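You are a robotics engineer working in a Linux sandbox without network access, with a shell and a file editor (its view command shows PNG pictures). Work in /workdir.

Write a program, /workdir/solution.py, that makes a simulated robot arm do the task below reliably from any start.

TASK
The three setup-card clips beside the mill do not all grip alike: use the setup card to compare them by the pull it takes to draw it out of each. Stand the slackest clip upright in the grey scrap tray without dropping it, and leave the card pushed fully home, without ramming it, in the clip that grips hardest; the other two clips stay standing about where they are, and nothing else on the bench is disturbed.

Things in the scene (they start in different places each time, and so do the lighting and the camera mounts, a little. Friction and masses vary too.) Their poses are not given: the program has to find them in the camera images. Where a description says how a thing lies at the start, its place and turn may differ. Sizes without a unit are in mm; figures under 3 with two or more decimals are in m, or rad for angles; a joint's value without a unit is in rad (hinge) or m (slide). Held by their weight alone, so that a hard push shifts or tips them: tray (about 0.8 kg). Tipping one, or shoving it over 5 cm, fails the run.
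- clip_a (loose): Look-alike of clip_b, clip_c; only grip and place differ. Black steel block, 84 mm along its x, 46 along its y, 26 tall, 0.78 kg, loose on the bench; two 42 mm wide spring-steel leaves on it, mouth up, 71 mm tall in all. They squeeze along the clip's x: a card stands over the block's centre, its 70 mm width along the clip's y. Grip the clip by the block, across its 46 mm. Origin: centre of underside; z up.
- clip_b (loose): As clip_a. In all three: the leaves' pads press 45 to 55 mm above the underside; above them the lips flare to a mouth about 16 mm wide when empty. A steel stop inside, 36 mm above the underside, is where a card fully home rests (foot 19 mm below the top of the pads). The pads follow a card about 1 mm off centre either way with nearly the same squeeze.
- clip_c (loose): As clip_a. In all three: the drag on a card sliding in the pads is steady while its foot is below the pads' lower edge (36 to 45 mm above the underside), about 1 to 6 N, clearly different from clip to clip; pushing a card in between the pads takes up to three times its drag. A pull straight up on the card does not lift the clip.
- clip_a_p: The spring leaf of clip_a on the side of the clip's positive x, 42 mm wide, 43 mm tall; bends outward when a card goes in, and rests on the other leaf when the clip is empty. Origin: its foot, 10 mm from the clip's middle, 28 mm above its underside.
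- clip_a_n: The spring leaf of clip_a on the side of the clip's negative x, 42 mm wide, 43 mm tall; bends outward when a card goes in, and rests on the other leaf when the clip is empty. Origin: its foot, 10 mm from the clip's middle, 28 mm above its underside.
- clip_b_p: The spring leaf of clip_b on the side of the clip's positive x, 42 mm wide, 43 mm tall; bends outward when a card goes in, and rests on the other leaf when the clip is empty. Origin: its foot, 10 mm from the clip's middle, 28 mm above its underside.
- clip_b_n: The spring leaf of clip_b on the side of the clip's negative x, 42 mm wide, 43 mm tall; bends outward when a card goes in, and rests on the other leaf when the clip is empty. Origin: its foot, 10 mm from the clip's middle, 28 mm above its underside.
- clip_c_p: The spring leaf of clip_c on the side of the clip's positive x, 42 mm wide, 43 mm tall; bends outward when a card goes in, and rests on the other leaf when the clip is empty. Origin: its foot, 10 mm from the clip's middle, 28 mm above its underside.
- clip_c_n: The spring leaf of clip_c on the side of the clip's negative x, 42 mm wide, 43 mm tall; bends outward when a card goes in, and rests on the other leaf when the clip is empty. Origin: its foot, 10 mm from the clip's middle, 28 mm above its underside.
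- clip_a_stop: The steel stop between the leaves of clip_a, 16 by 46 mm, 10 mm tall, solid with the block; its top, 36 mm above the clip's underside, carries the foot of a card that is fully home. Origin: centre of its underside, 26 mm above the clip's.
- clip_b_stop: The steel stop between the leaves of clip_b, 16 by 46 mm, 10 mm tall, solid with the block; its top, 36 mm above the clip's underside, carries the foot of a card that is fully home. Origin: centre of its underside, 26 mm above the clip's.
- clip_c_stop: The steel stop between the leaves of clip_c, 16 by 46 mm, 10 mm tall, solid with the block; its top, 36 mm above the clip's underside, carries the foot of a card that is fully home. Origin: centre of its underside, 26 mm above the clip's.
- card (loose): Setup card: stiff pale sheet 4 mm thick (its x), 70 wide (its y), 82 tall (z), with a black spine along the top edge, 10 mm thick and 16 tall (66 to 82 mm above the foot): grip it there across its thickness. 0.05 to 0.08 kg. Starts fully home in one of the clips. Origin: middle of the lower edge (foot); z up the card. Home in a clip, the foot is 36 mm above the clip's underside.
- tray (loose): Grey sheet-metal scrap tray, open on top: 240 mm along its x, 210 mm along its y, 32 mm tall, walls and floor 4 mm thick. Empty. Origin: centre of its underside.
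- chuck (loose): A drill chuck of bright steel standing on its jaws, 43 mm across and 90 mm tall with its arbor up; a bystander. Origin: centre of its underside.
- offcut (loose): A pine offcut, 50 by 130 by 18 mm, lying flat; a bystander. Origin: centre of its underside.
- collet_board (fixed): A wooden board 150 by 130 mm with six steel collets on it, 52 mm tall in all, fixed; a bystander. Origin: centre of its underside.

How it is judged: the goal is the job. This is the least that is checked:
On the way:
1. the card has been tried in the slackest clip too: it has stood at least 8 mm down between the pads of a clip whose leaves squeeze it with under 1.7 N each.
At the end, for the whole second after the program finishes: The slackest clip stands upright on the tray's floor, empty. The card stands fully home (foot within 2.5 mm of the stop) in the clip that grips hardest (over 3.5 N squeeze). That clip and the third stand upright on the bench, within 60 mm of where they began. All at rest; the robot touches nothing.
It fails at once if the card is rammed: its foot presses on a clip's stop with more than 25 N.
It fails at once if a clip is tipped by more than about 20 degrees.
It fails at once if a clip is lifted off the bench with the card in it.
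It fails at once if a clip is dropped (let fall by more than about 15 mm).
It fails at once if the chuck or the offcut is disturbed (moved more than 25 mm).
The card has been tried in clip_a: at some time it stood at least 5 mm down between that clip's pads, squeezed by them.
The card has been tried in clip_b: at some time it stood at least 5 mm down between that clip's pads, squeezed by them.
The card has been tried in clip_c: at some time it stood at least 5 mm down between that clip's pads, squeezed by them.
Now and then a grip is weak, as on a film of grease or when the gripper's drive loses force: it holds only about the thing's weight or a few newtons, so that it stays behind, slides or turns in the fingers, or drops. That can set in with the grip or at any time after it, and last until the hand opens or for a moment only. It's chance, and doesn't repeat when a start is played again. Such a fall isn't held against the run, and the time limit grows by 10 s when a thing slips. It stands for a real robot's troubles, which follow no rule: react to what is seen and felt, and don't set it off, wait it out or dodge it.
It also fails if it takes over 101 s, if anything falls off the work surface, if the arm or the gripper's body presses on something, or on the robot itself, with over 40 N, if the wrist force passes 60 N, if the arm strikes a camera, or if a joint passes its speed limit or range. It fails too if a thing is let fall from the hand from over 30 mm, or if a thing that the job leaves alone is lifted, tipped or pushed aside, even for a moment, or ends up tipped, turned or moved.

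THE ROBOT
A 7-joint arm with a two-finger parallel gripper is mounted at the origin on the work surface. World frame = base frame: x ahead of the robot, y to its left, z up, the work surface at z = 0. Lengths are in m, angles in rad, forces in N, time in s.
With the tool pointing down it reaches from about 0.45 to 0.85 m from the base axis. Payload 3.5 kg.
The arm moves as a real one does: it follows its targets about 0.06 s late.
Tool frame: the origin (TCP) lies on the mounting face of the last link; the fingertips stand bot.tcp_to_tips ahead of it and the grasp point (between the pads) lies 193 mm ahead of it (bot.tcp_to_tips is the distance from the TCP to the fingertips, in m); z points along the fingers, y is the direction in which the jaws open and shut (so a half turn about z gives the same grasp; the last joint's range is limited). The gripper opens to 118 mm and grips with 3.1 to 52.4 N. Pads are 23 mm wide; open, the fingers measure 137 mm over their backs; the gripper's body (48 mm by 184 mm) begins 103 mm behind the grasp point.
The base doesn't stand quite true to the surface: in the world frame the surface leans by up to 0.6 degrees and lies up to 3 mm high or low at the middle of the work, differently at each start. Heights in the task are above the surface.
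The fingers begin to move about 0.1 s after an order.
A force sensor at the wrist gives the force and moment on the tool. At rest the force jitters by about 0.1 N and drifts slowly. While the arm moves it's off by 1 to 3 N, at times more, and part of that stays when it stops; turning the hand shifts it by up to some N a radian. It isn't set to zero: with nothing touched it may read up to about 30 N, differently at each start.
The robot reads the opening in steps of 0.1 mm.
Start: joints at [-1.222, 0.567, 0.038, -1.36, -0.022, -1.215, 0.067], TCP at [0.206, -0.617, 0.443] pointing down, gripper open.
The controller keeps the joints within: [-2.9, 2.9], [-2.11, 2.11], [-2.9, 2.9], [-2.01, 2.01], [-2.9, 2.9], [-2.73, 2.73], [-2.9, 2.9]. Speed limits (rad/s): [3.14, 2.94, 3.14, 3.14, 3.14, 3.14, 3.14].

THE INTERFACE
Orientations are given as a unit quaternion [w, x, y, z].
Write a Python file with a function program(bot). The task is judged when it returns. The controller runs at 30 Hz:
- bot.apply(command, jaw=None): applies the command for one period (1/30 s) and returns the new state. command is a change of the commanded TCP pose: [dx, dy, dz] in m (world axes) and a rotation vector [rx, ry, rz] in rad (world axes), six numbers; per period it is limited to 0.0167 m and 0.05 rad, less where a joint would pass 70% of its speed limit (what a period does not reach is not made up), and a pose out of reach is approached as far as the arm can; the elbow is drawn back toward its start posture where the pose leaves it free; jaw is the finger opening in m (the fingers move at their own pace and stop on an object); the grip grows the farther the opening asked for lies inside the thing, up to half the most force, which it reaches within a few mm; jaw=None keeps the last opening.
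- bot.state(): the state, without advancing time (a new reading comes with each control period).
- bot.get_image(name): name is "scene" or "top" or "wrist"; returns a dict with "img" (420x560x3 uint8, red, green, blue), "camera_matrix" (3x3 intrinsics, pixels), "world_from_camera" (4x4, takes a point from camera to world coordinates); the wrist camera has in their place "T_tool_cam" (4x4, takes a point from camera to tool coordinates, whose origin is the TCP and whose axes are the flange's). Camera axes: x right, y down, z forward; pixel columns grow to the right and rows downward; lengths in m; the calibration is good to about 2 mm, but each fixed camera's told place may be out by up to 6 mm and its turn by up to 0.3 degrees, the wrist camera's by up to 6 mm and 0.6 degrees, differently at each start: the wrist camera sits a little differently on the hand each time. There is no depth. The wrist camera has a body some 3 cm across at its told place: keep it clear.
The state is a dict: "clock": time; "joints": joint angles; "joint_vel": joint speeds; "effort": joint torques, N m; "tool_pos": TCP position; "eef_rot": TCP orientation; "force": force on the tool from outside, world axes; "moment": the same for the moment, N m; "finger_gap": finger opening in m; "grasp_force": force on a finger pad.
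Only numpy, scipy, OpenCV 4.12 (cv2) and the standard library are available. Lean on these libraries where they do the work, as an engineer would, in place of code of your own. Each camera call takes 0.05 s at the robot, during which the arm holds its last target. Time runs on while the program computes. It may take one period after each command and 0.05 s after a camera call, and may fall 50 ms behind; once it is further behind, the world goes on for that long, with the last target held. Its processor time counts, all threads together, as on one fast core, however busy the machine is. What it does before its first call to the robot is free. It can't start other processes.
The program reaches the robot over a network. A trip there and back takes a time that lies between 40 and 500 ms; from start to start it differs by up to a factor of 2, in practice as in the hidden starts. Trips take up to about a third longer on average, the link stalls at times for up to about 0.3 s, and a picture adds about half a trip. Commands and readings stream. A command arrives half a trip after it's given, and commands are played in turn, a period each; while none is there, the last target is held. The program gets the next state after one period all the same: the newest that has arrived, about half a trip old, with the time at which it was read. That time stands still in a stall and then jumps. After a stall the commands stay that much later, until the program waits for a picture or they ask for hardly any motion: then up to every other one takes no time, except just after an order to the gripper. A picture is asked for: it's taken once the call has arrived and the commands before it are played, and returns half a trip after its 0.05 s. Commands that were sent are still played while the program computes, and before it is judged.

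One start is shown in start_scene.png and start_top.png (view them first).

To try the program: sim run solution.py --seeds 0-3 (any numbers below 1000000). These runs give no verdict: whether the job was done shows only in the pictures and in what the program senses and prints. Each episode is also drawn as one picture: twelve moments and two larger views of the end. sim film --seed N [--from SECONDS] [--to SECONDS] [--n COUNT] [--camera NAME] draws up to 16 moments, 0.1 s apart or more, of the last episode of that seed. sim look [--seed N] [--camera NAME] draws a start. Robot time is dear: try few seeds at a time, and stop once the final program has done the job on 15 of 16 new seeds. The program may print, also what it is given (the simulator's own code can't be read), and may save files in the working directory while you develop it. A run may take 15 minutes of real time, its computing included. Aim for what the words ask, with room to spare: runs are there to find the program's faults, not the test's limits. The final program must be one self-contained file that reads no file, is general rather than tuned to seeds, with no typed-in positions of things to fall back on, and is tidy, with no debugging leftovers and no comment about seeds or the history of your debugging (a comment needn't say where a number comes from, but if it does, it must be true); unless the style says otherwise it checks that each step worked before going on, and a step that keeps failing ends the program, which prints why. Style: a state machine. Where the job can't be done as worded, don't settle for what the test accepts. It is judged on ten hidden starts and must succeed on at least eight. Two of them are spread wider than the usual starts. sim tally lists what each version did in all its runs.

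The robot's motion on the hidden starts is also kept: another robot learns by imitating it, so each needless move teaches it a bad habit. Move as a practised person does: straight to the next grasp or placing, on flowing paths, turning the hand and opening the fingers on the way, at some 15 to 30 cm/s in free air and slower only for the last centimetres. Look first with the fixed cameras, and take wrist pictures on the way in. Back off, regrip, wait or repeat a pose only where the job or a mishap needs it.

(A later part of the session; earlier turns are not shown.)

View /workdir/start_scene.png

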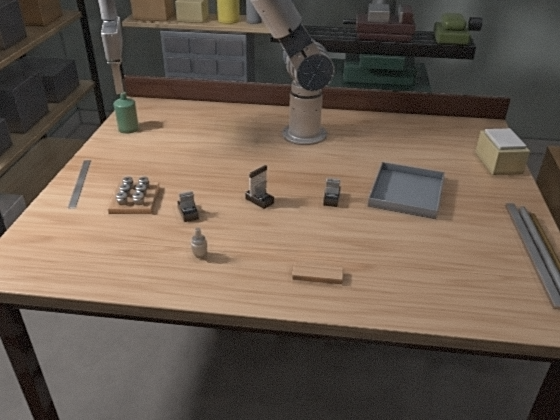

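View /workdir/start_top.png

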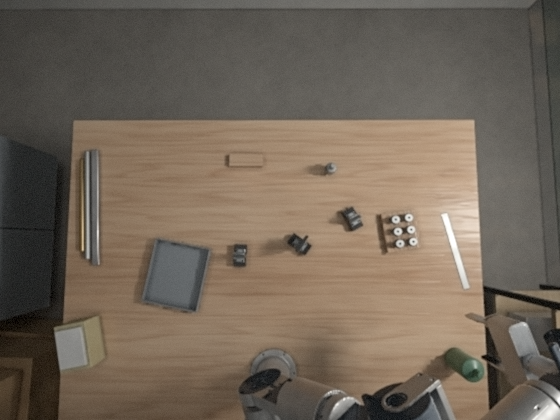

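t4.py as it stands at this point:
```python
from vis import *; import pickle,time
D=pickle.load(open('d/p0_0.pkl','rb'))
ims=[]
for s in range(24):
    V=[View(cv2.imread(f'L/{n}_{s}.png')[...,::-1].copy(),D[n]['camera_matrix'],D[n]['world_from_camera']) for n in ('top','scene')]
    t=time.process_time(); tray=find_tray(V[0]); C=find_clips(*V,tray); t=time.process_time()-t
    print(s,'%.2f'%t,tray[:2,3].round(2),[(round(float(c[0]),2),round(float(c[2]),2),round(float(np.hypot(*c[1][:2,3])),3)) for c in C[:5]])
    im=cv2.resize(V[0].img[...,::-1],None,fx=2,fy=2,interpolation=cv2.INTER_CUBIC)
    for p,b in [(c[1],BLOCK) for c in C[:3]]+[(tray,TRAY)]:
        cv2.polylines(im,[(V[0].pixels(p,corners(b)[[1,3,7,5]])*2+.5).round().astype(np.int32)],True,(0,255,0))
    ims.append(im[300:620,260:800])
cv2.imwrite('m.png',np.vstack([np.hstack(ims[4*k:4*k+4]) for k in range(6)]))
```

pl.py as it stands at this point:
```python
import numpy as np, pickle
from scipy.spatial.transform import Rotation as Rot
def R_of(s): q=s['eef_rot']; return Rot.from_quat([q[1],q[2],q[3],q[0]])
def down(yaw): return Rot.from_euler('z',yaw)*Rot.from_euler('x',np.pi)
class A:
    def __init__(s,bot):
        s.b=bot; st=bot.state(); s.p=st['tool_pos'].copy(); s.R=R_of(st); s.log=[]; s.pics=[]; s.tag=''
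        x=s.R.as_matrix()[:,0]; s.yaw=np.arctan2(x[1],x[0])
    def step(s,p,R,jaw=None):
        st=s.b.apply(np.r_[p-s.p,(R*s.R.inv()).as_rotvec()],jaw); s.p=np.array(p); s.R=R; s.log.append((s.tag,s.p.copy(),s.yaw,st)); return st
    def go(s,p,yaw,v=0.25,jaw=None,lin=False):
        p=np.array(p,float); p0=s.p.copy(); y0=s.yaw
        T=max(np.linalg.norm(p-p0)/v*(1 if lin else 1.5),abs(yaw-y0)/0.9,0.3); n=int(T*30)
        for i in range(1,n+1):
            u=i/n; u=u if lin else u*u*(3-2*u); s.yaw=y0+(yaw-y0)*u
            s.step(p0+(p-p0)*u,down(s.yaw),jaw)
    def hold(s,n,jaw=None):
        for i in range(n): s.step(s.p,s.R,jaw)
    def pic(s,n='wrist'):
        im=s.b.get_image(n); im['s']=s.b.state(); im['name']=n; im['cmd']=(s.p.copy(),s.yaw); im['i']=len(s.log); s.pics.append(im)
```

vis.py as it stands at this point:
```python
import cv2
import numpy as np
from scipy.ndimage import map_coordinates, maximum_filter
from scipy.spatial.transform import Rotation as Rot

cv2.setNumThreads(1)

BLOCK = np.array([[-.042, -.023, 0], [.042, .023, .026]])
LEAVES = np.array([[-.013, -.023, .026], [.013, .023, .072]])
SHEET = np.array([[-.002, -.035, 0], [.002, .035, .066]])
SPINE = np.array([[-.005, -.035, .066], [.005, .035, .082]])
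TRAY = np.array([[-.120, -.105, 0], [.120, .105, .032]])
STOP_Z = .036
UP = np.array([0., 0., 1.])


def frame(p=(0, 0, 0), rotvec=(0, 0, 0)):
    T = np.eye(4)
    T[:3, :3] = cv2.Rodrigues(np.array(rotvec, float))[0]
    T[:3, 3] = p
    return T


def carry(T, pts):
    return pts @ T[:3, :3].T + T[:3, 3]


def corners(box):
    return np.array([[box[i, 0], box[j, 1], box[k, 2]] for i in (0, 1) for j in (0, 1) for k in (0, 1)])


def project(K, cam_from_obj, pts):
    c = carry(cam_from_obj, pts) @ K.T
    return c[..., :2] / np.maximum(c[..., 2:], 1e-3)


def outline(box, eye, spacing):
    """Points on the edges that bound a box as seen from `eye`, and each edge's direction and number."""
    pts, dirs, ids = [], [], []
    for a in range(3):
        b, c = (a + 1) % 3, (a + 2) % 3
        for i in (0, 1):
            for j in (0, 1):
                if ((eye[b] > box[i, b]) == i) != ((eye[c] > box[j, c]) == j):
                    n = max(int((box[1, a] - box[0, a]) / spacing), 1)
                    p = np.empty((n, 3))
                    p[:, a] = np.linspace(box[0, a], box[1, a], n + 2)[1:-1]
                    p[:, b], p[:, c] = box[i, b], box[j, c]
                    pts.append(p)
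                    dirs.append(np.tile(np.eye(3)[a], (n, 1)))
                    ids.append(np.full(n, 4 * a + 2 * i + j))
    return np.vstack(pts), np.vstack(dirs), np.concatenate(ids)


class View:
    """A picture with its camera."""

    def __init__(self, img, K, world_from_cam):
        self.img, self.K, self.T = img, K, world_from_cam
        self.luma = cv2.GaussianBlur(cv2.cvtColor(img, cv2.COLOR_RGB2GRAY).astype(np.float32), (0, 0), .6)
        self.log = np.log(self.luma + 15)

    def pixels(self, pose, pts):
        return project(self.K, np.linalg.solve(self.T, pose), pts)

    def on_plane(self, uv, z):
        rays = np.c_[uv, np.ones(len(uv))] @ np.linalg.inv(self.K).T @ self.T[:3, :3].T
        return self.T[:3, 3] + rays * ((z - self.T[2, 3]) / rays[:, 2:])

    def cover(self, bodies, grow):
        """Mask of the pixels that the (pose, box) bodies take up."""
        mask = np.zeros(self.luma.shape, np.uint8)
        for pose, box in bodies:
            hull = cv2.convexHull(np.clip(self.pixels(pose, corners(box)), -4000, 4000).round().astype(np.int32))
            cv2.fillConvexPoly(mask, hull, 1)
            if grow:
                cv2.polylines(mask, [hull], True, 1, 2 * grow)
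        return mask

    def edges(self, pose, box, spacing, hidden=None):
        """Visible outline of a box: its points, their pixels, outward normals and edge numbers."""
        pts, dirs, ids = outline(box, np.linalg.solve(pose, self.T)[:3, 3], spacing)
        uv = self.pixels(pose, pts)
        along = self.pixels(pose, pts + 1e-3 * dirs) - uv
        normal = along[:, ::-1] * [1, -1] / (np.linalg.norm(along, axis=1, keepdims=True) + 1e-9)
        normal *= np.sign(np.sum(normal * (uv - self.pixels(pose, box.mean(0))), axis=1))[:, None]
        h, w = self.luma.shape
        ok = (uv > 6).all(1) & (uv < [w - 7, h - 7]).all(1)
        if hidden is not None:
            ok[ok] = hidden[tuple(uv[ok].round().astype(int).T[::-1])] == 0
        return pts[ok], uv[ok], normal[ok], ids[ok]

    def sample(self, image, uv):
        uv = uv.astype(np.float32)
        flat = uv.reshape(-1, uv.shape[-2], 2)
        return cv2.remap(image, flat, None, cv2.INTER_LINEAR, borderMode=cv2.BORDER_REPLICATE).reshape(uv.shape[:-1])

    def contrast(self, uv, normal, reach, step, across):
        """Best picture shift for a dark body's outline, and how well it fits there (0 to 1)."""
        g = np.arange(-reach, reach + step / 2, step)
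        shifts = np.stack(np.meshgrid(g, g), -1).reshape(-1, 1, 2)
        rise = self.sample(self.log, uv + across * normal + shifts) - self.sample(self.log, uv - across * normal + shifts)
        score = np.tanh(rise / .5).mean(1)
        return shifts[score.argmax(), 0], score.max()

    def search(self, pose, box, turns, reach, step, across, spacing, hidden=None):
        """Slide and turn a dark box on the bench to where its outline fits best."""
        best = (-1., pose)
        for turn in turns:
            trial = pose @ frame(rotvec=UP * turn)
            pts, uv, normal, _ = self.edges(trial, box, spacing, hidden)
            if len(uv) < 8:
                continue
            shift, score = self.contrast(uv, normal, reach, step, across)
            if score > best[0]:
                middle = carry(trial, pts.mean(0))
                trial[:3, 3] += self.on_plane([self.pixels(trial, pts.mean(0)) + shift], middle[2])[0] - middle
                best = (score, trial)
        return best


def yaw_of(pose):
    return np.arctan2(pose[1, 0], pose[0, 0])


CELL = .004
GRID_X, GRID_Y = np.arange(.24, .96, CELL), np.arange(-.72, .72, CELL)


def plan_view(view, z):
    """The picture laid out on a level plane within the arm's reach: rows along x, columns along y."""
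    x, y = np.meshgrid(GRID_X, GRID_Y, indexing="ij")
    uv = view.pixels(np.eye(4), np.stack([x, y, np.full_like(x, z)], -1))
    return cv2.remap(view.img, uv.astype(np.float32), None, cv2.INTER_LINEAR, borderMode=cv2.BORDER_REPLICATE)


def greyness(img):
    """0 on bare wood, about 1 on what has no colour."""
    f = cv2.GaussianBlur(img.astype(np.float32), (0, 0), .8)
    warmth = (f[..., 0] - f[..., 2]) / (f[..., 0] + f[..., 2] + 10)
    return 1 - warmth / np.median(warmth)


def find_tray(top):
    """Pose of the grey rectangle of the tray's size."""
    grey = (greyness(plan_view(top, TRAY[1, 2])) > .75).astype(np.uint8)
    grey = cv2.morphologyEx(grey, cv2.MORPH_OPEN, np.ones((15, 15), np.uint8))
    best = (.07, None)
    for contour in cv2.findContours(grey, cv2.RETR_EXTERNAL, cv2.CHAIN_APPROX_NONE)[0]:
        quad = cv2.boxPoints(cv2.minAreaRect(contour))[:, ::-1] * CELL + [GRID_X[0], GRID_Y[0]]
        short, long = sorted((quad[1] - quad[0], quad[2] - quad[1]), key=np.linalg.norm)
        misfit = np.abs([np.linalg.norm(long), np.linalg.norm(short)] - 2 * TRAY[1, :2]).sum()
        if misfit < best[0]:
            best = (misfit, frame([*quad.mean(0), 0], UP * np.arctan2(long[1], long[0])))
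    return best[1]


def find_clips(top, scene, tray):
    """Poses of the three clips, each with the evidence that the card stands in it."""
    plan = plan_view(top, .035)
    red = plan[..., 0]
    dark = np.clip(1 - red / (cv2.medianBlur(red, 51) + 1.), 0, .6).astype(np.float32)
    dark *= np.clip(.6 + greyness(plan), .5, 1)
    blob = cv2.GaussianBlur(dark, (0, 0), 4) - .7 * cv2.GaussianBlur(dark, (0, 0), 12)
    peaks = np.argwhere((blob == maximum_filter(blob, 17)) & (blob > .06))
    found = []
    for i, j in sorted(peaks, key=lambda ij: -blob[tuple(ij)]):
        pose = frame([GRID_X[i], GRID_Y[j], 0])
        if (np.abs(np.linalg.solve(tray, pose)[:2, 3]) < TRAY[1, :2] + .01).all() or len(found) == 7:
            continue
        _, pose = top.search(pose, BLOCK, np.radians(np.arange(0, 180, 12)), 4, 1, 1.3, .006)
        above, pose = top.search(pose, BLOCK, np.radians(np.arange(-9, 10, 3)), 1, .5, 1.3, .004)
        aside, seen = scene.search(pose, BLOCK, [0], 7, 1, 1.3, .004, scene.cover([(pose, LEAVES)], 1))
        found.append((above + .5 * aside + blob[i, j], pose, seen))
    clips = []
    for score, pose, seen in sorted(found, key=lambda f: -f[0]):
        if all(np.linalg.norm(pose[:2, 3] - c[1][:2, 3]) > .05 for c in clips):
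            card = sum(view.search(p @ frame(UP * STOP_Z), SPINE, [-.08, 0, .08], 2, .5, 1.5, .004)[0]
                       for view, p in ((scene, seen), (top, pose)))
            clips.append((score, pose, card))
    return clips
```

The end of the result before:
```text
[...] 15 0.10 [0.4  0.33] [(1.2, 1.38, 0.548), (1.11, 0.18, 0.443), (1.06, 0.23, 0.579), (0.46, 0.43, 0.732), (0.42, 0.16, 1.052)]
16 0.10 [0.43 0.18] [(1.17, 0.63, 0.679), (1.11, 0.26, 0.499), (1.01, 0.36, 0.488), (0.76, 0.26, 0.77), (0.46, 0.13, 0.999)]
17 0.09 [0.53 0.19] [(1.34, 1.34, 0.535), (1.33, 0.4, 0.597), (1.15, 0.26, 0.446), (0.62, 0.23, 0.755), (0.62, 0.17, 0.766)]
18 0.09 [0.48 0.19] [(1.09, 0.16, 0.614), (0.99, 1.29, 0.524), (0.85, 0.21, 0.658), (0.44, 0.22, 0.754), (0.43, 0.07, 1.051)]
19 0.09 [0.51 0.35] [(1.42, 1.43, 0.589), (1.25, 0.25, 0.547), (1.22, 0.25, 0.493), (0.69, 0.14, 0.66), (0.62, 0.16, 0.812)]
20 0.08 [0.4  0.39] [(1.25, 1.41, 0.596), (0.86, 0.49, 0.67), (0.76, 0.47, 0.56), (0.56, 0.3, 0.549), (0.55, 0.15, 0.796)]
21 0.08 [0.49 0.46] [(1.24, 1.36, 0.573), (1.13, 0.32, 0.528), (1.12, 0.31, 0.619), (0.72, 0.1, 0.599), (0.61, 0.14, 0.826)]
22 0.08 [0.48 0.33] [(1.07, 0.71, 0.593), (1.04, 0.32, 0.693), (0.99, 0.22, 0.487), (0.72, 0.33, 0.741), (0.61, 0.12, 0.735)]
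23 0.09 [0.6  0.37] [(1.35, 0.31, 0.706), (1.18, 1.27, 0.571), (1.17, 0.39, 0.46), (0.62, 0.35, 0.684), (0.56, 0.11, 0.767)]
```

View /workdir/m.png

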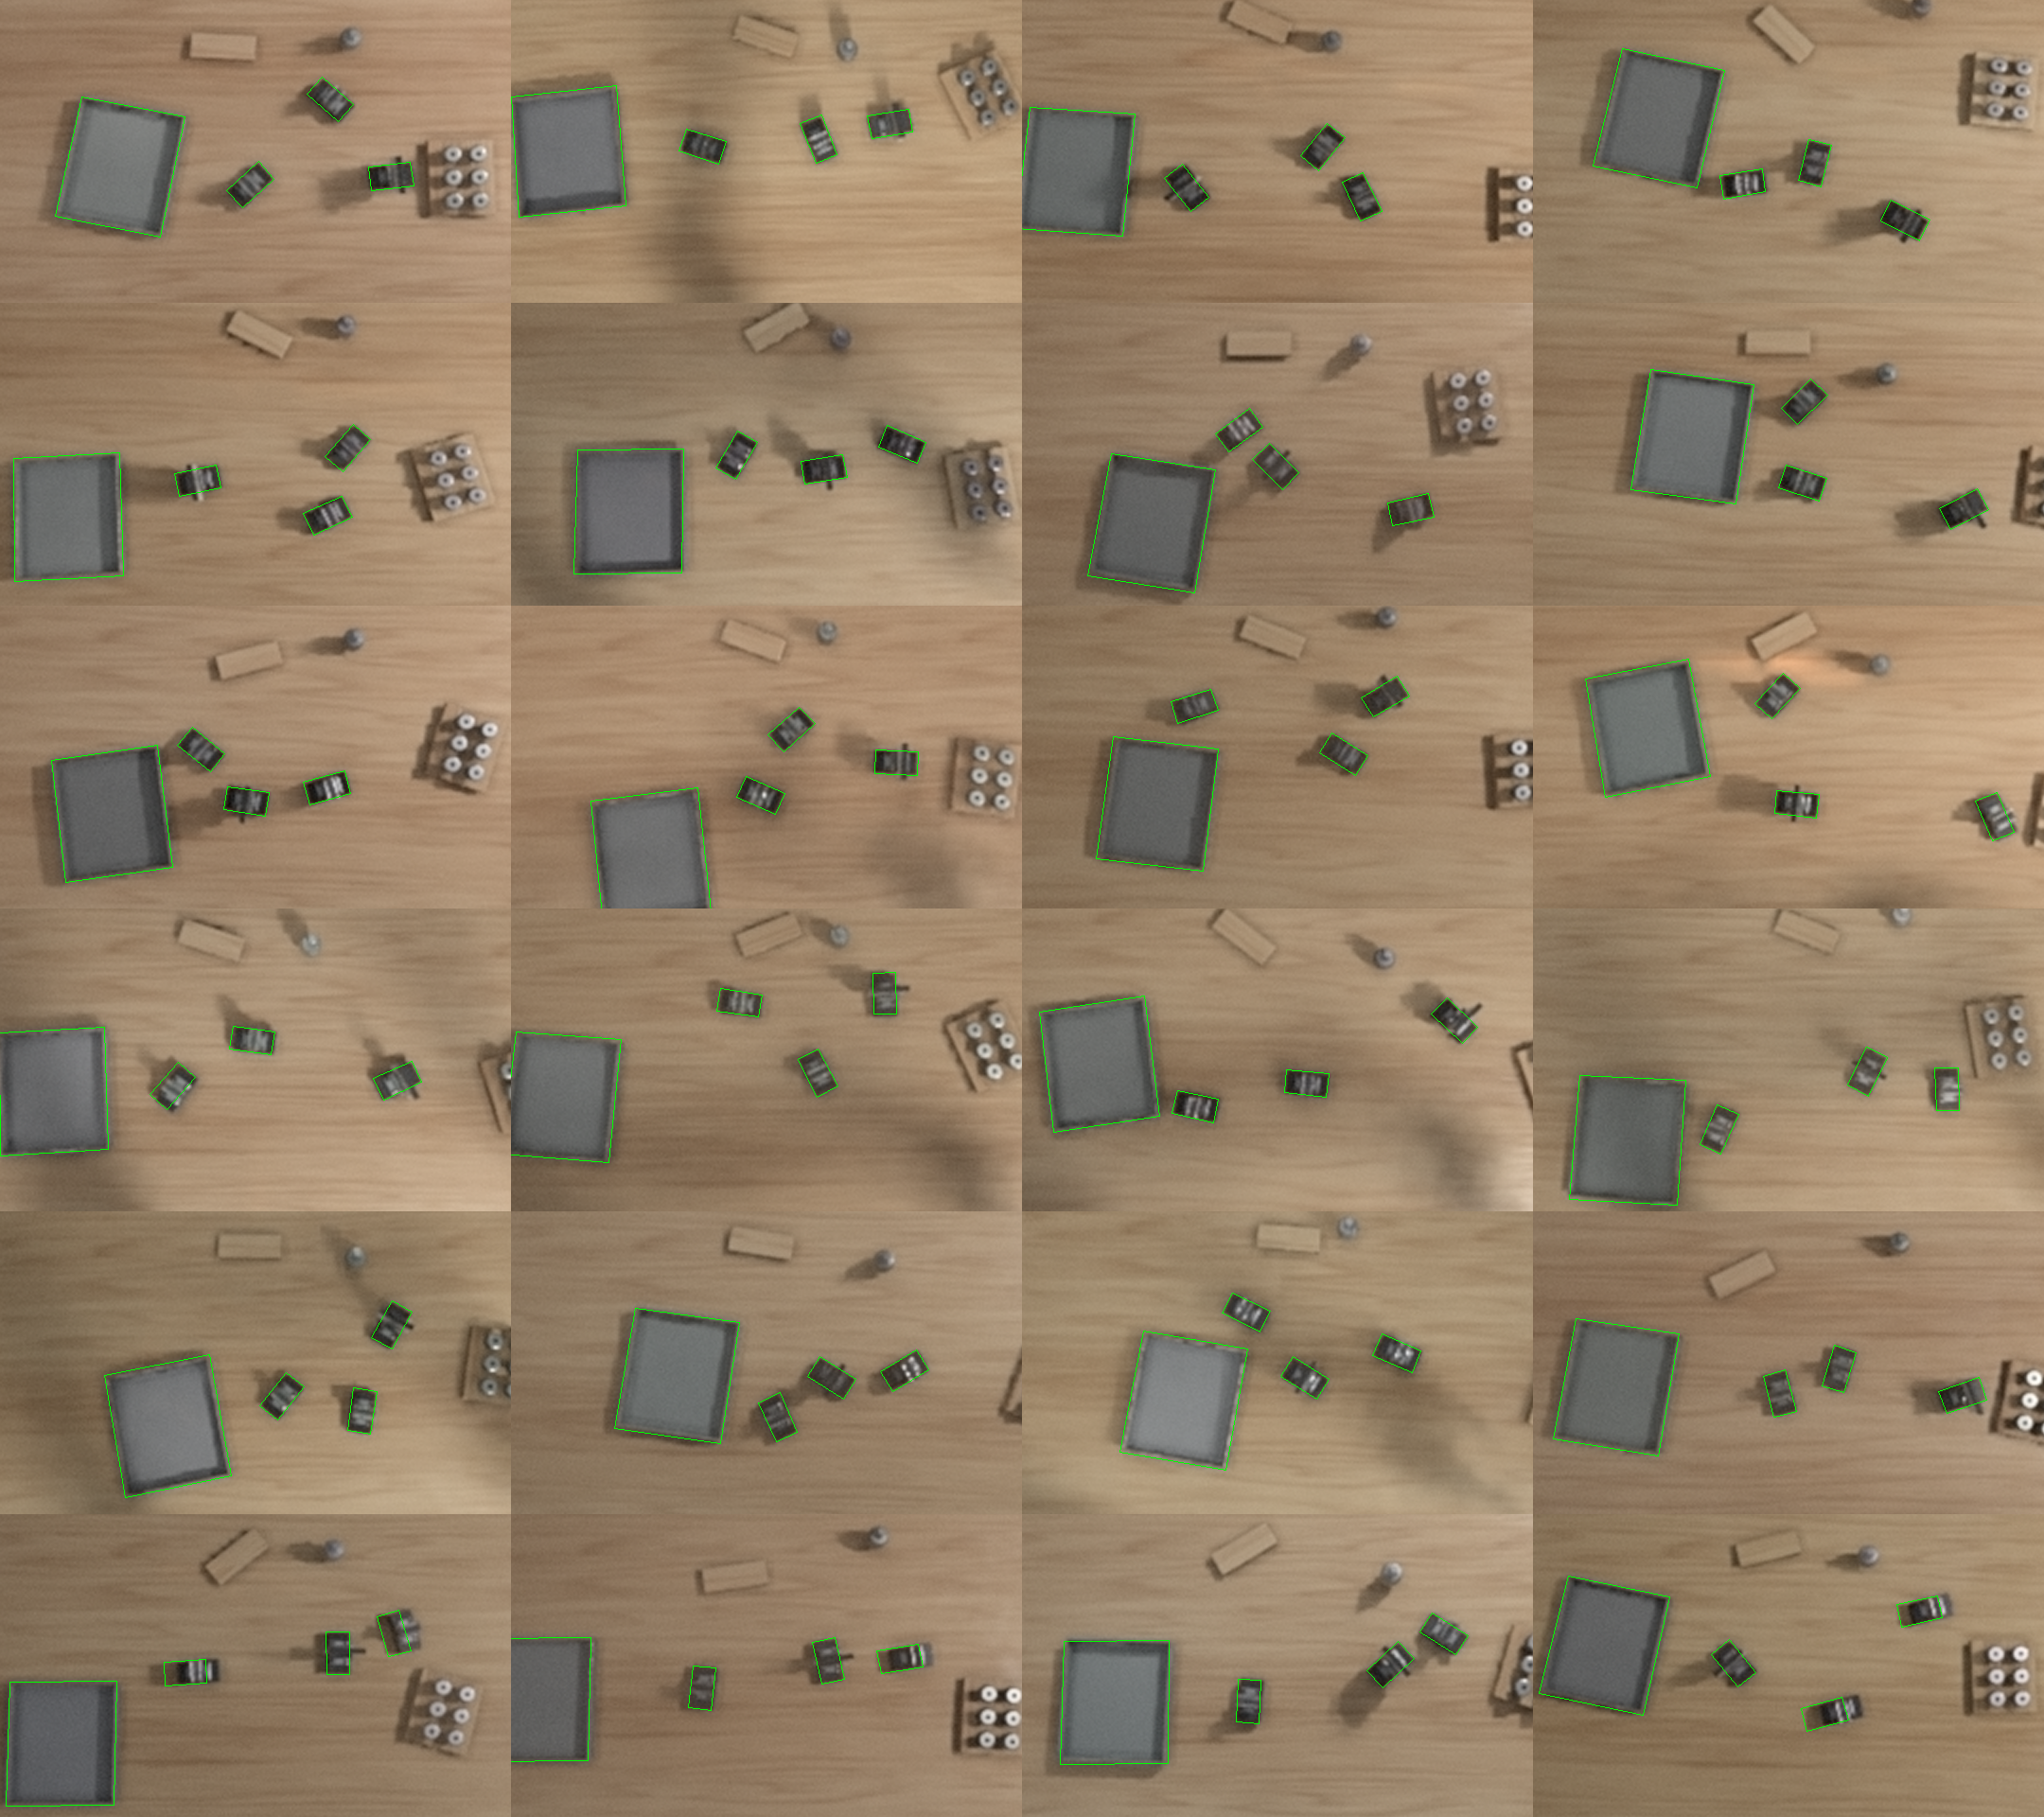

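```bash
cd /workdir; python3 -c "
import cv2,numpy as np
r=[np.hstack([cv2.resize(cv2.imread(f'L/top_{i}.png')[180:290,190:400],None,fx=4,fy=4,interpolation=cv2.INTER_CUBIC),cv2.resize(cv2.imread(f'L/scene_{i}.png')[150:260,140:350],None,fx=4,fy=4,interpolation=cv2.INTER_CUBIC)]) for i in (20,21,23)]
cv2.imwrite('m.png',np.vstack(r))"
```

View /workdir/m.png

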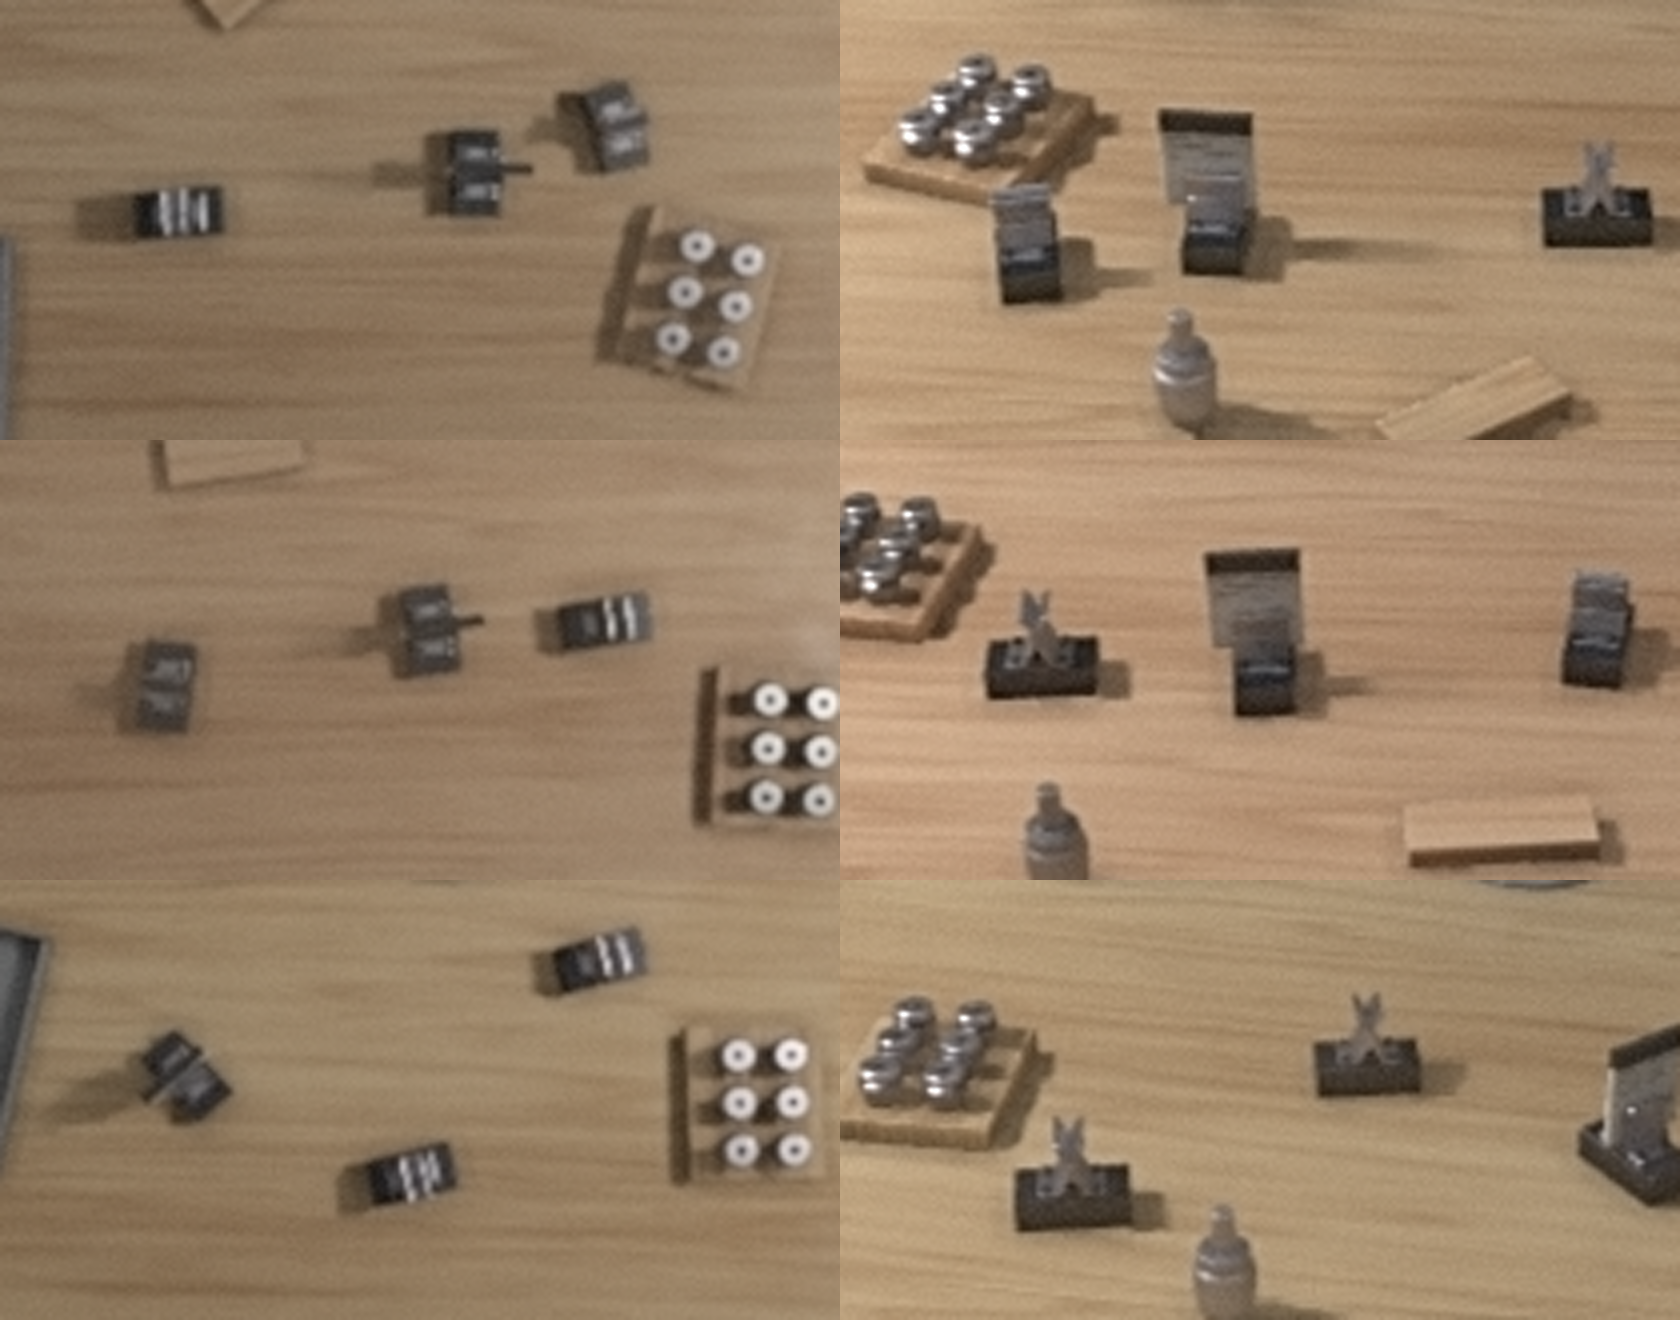

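```bash
cd /workdir; python3 - <<'E'
s=open('vis.py').read()
s=s.replace("self.log = np.log(self.luma + 15)","self.woodness = np.log(self.luma + 15) - .8 * np.clip(greyness(img), 0, 1)")
s=s.replace("self.log,","self.woodness,").replace("np.median(warmth)","np.percentile(warmth[::4, ::4], 75)").replace("rise / .5","rise / .7")
open('vis.py','w').write(s)
E
python3 t4.py
cat > t5.py <<'E'
from vis import *; from pl import R_of; import pickle
from scipy.optimize import least_squares
np.set_printoptions(precision=3,suppress=True,linewidth=170)
log,P=pickle.load(open('d/p1.pkl','rb'))
V=[View(p['img'],p['camera_matrix'],p['world_from_camera']) for p in P[:2]]
C=find_clips(*V,find_tray(V[0]))[:3]; ci=int(np.argmax([c[2] for c in C]))
W=P[2:]; K=W[0]['camera_matrix']; Tc=W[0]['T_tool_cam']
def tool(p): return frame(p['s']['tool_pos'],R_of(p['s']).as_rotvec())
def clip(x,i): a=x[9+3*i:12+3*i]; return frame([a[0],a[1],x[6]+x[7]*(a[0]-.55)+x[8]*a[1]],[x[8],-x[7],0])@frame(rotvec=UP*a[2])
def cam(x): return Tc@frame(x[:3],x[3:6])
x=np.r_[np.zeros(9),np.concatenate([[*c[1][:2,3],yaw_of(c[1])] for c in C]),np.zeros(6)]; x0=x.copy()
def fingers(T,g): return [(T,np.array([[-.014,a,.09],[.014,b,.206]])) for a,b in ((g/2,g/2+.012),(-g/2-.012,-g/2))]
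def locate(v,uv,n,w):
    s=np.arange(-w-1,w+1.01,.25); pr=v.sample(v.luma,uv[:,None]+s[:,None]*n[:,None]); g=pr[:,4:]-pr[:,:-4]; s=s[2:-2]
    k=g.argmax(1); top=g.max(1); wt=np.maximum(g-.6*top[:,None],0)*(np.abs(s-s[k][:,None])<1.5)
    return (wt*s).sum(1)/(wt.sum(1)+1e-9),(top>5)&(k>1)&(k<len(s)-2)
def proj(x,T,pts):
    c=carry(T,pts); n=c[:,:2]/c[:,2:]; n=n*(1+x[20]+x[21]*(n**2).sum(1,keepdims=True)); return n*K[0,0]+K[:2,2]+x[22:24]
for it in range(4):
    M=[]
    for k,p in enumerate(W):
        v=View(p['img'],K,tool(p)@cam(x))
        for i in range(3):
            pose=clip(x,i)
            def hid(pose):
                b=fingers(tool(p),p['s']['finger_gap'])+[(pose,LEAVES)]
                cp=(pose if i==ci else clip(x,ci))@frame(UP*STOP_Z)
                return v.cover(b+[(cp,SHEET),(cp,SPINE)],3)
            if len(v.edges(pose,BLOCK,.002,hid(pose))[0])<40: continue
            if it==0:
                sc,pose=v.search(pose,BLOCK,np.radians(np.arange(-9,10,3)),24,2,2,.004,hid(pose)); sc,pose=v.search(pose,BLOCK,np.radians([-2,-1,0,1,2]),2,1,1.5,.004,hid(pose)); print(k,i,sc)
            pts,uv,n,ids=v.edges(pose,BLOCK,.002,hid(pose)); d,ok=locate(v,uv,n,3 if it<2 else 2)
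            M.append((k,i,pts[ok],(uv+d[:,None]*n)[ok],n[ok],ids[ok]))
    def res(x,l=False):
        r=[((proj(x,np.linalg.solve(tool(W[k])@cam(x),clip(x,i)),pts)-uv)*n).sum(1)+np.where(pts[:,2]>.025,x[18],x[19]) for k,i,pts,uv,n,ids in M]
        return r if l else np.r_[np.concatenate([a*np.where(m[2][:,2]>.025,1,.3) for a,m in zip(r,M)]),x[20:]*[1e4,1e4,100,100]]
    x=least_squares(res,x,loss='soft_l1',f_scale=.3,x_scale='jac').x
    print(x[:3]*1e3,np.degrees(x[3:6]),x[6:9]*1e3,(x-x0)[9:18]*1e3,x[18:],np.median(np.abs(res(x))))
for r,m in zip(res(x,True),M): print(m[0],m[1],{int(e):round(float(np.median(r[m[5]==e])),2) for e in set(m[5])})
pickle.dump((x,cam(x)),open('d/ba.pkl','wb'))
from scipy.optimize import least_squares
def res2(x): 
    r=res(x); r[-4:]=x[20:]*[1,1,.01,.01]; return r
y=least_squares(res2,x,loss='soft_l1',f_scale=.3,x_scale='jac').x; print(y[:3]*1e3,np.degrees(y[3:6]),y[6:9]*1e3,(y-x0)[9:18]*1e3,y[18:],np.median(np.abs(res2(y))))
E
python3 t5.py
```

```text
0 0.10 [0.53 0.28] [(1.27, 0.28, 0.671), (1.26, 0.22, 0.488), (1.23, 1.01, 0.565), (0.65, -0.94, 1.081), (0.58, 0.07, 0.596)]
1 0.09 [0.56 0.4 ] [(1.37, 0.34, 0.582), (1.26, 0.23, 0.584), (1.25, 0.84, 0.651), (0.78, 0.06, 0.816), (0.72, -1.01, 1.049)]
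2 0.09 [0.52 0.41] [(1.35, 0.15, 0.567), (1.34, 0.14, 0.488), (1.25, 1.21, 0.518), (0.55, 0.03, 0.847), (0.54, 0.08, 0.781)]
3 0.09 [0.62 0.27] [(1.17, 0.73, 0.468), (1.08, 0.47, 0.531), (0.91, 0.26, 0.5), (0.59, 0.05, 1.066), (0.51, 0.13, 0.881)]
4 0.09 [0.43 0.38] [(1.26, 0.19, 0.59), (1.23, 0.29, 0.45), (1.2, 1.01, 0.517), (0.56, 0.17, 1.038), (0.55, 0.0, 0.867)]
5 0.09 [0.44 0.28] [(1.46, 1.12, 0.532), (1.39, 0.17, 0.626), (1.35, 0.24, 0.557), (0.8, -1.0, 1.075), (0.54, 0.27, 0.685)]
6 0.09 [0.42 0.26] [(1.12, 0.14, 0.508), (1.08, 0.84, 0.532), (1.03, 0.17, 0.609), (0.63, -0.01, 0.953), (0.63, 0.01, 0.819)]
7 0.09 [0.59 0.2 ] [(1.21, 1.09, 0.554), (1.2, 0.19, 0.496), (1.11, 0.21, 0.658), (0.59, 0.2, 0.723), (0.54, 0.18, 0.695)]
8 0.10 [0.44 0.29] [(1.35, 1.03, 0.469), (1.29, 0.29, 0.509), (1.26, 0.2, 0.581), (0.66, -0.98, 1.101), (0.6, 0.17, 0.725)]
9 0.09 [0.36 0.24] [(1.31, 0.15, 0.609), (1.3, 0.86, 0.596), (1.24, 0.17, 0.479), (0.68, -1.0, 1.047), (0.47, 0.21, 0.645)]
10 0.10 [0.46 0.25] [(0.99, 0.76, 0.703), (0.9, 0.29, 0.681), (0.89, 0.36, 0.571), (0.64, 0.06, 0.852), (0.62, -0.04, 0.893)]
11 0.09 [0.61 0.29] [(1.34, 1.12, 0.46), (1.34, 0.09, 0.676), (1.15, 0.2, 0.586), (0.54, 0.21, 1.031), (0.49, -0.01, 0.798)]
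12 0.10 [0.49 0.41] [(1.27, 0.21, 0.592), (1.14, 0.21, 0.525), (1.12, 0.96, 0.576), (0.69, -1.0, 1.083), (0.51, 0.08, 0.717)]
13 0.10 [0.48 0.41] [(1.14, 0.21, 0.671), (1.14, 0.92, 0.721), (1.12, 0.22, 0.535), (0.62, -0.97, 1.06), (0.53, -0.01, 0.967)]
14 0.09 [0.55 0.36] [(1.17, 0.9, 0.717), (1.05, 0.32, 0.508), (0.97, 0.44, 0.494), (0.79, -0.97, 1.101), (0.49, 0.13, 0.74)]
15 0.09 [0.4  0.32] [(1.1, 0.96, 0.548), (1.06, 0.16, 0.443), (1.0, 0.15, 0.58), (0.54, -0.01, 0.825), (0.51, 0.09, 1.063)]
16 0.09 [0.43 0.18] [(1.12, 0.93, 0.679), (1.1, 0.2, 0.498), (1.1, 0.18, 0.487), (0.6, 0.05, 1.016), (0.59, 0.16, 0.776)]
17 0.09 [0.53 0.19] [(1.25, 1.01, 0.535), (1.21, 0.27, 0.597), (1.16, 0.19, 0.445), (0.59, 0.13, 0.691), (0.57, 0.18, 0.769)]
18 0.09 [0.48 0.19] [(1.14, 0.93, 0.523), (1.13, 0.17, 0.616), (0.93, 0.32, 0.66), (0.62, 0.24, 1.07), (0.48, 0.02, 0.984)]
19 0.10 [0.51 0.35] [(1.3, 1.14, 0.589), (1.19, 0.16, 0.547), (1.17, 0.16, 0.493), (0.64, -0.97, 1.065), (0.6, 0.21, 0.638)]
20 0.10 [0.4  0.39] [(1.26, 1.05, 0.596), (1.11, 0.32, 0.683), (0.95, 0.24, 0.554), (0.66, -0.96, 1.096), (0.51, 0.16, 0.793)]
21 0.09 [0.49 0.46] [(1.21, 0.95, 0.573), (1.13, 0.16, 0.528), (0.96, 0.19, 0.619), (0.72, 0.0, 0.901), (0.63, -0.96, 1.079)]
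22 0.09 [0.48 0.33] [(1.09, 0.47, 0.594), (1.08, 0.2, 0.487), (1.05, 0.28, 0.694), (0.57, 0.13, 0.722), (0.54, 0.16, 0.739)]
23 0.10 [0.6  0.37] [(1.23, 0.29, 0.717), (1.19, 0.26, 0.47), (1.17, 0.79, 0.571), (0.57, -0.96, 1.083), (0.55, 0.15, 0.695)]
1 0 0.62151164
1 1 0.6283258
1 2 0.81022483
2 0 0.6977474
2 1 0.5904878
2 2 0.6527006
3 0 0.6051629
3 1 0.5544975
3 2 0.60152173
4 0 0.54573476
4 2 0.7864153
5 0 0.6146638
5 2 0.4724411
6 0 0.5708507
6 2 0.5273972
7 0 0.6723652
7 1 0.5514945
7 2 0.6031709
8 0 0.6172766
8 1 0.67000526
8 2 0.6848228
9 1 0.70204717
10 0 0.56088144
10 1 0.59889627
11 1 0.59115696
[ -4.116   7.366 -43.257] [0.333 0.489 0.065] [46.24   3.906  5.624] [-6.051 -2.753 19.637 -5.303 -2.611 29.796 -3.441 -1.546 -1.572] [-0.227 -0.892  0.    -0.    -0.    -0.   ] 0.19230522875644523
[ -4.134   8.336 -47.698] [0.328 0.473 0.082] [50.765  3.804  5.781] [-6.14  -2.771 19.691 -5.297 -2.499 29.672 -3.502 -1.476 -4.773] [-0.245 -0.555  0.    -0.    -0.    -0.   ] 0.19013455937870333
[ -4.116   8.168 -47.298] [0.318 0.471 0.078] [50.299  3.618  5.719] [-6.129 -2.763 19.633 -5.284 -2.502 29.887 -3.49  -1.481 -4.291] [-0.232 -0.543  0.    -0.    -0.    -0.   ] 0.1872503045367572
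[ -4.116   8.224 -47.424] [0.322 0.471 0.078] [50.436  3.647  5.752] [-6.128 -2.764 19.54  -5.279 -2.505 29.916 -3.488 -1.486 -4.335] [-0.231 -0.543  0.    -0.    -0.    -0.   ] 0.18672231714250648
1 0 {1: -0.79, 3: 0.06, 4: 0.06, 7: -0.42, 8: -0.57, 9: -0.13}
1 1 {1: -0.46, 2: 0.67, 4: -0.16, 7: 0.72, 8: -0.49, 11: 0.98}
1 2 {0: -0.64, 3: 0.63, 6: 0.14, 7: -0.16, 8: -0.66, 10: -0.82}
2 0 {1: -0.52, 3: -0.1, 4: -1.87, 7: 1.48, 8: -0.73, 9: -2.51}
2 1 {1: 1.58, 2: -1.09, 4: 0.02, 7: 0.92, 8: 1.14, 11: -0.66}
2 2 {0: 0.31, 3: -0.41, 6: -0.82, 7: 0.7, 8: 0.21, 10: 1.24}
3 0 {1: -0.43, 3: -0.69, 4: -0.37, 8: 0.01, 9: 0.01}
3 1 {2: 0.57, 4: 1.05}
3 2 {0: -0.22, 3: 0.16, 6: 0.25, 7: -0.23, 8: 0.34, 10: -0.05}
4 0 {1: 1.09, 2: -0.92, 4: -0.12, 7: 0.22, 8: 0.56, 11: -0.51}
4 2 {1: 0.4, 3: -0.68, 5: -1.16, 10: 0.03, 11: -0.76}
5 0 {1: -0.06, 2: -0.25, 6: 0.55, 7: -1.13, 9: 0.96, 11: -0.37}
5 2 {0: -0.82, 3: 1.0, 5: -0.6, 8: -0.96, 11: 0.16}
6 0 {1: 0.17, 2: -0.25, 6: -0.48, 7: -0.03, 9: 0.08, 11: 0.29}
6 2 {0: 0.23, 3: 0.12, 5: 0.16, 8: -0.14, 11: 0.16}
7 0 {1: 0.16, 3: -0.09, 5: -0.09, 6: 0.03, 10: 0.27, 11: 0.18}
7 1 {0: -0.11, 9: 0.63, 3: 0.45, 4: 0.89}
7 2 {0: -0.01, 8: 0.01, 3: 1.39}
8 0 {0: -0.6, 3: 0.12, 6: -0.62, 7: -0.59, 8: -0.34, 10: -0.33}
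8 1 {0: -0.57, 9: 0.5, 4: 0.8}
8 2 {0: 0.92, 3: -0.29, 5: 0.15, 6: -0.39, 8: 0.13, 11: 0.3}
9 1 {1: -0.3, 3: 0.12, 4: -0.17, 7: 0.11, 8: -0.55, 9: 0.74}
10 0 {9: -1.18, 2: 0.97, 5: -1.12, 6: 0.27}
10 1 {0: 0.5, 3: -0.24, 6: 0.19, 7: 0.16, 8: 0.72, 10: 0.59}
11 1 {0: 0.44, 3: -0.06, 6: -0.03, 7: 0.17, 8: 0.61, 10: 0.76}
[ -4.466  14.042 -73.192] [0.353 0.381 0.088] [74.925  4.926  5.424] [-6.116 -2.79  19.548 -5.349 -2.557 29.719 -3.604 -1.504 -3.814] [-0.274 -0.507  0.007 -0.003 -1.099 -0.376] 0.16676574148149464
```

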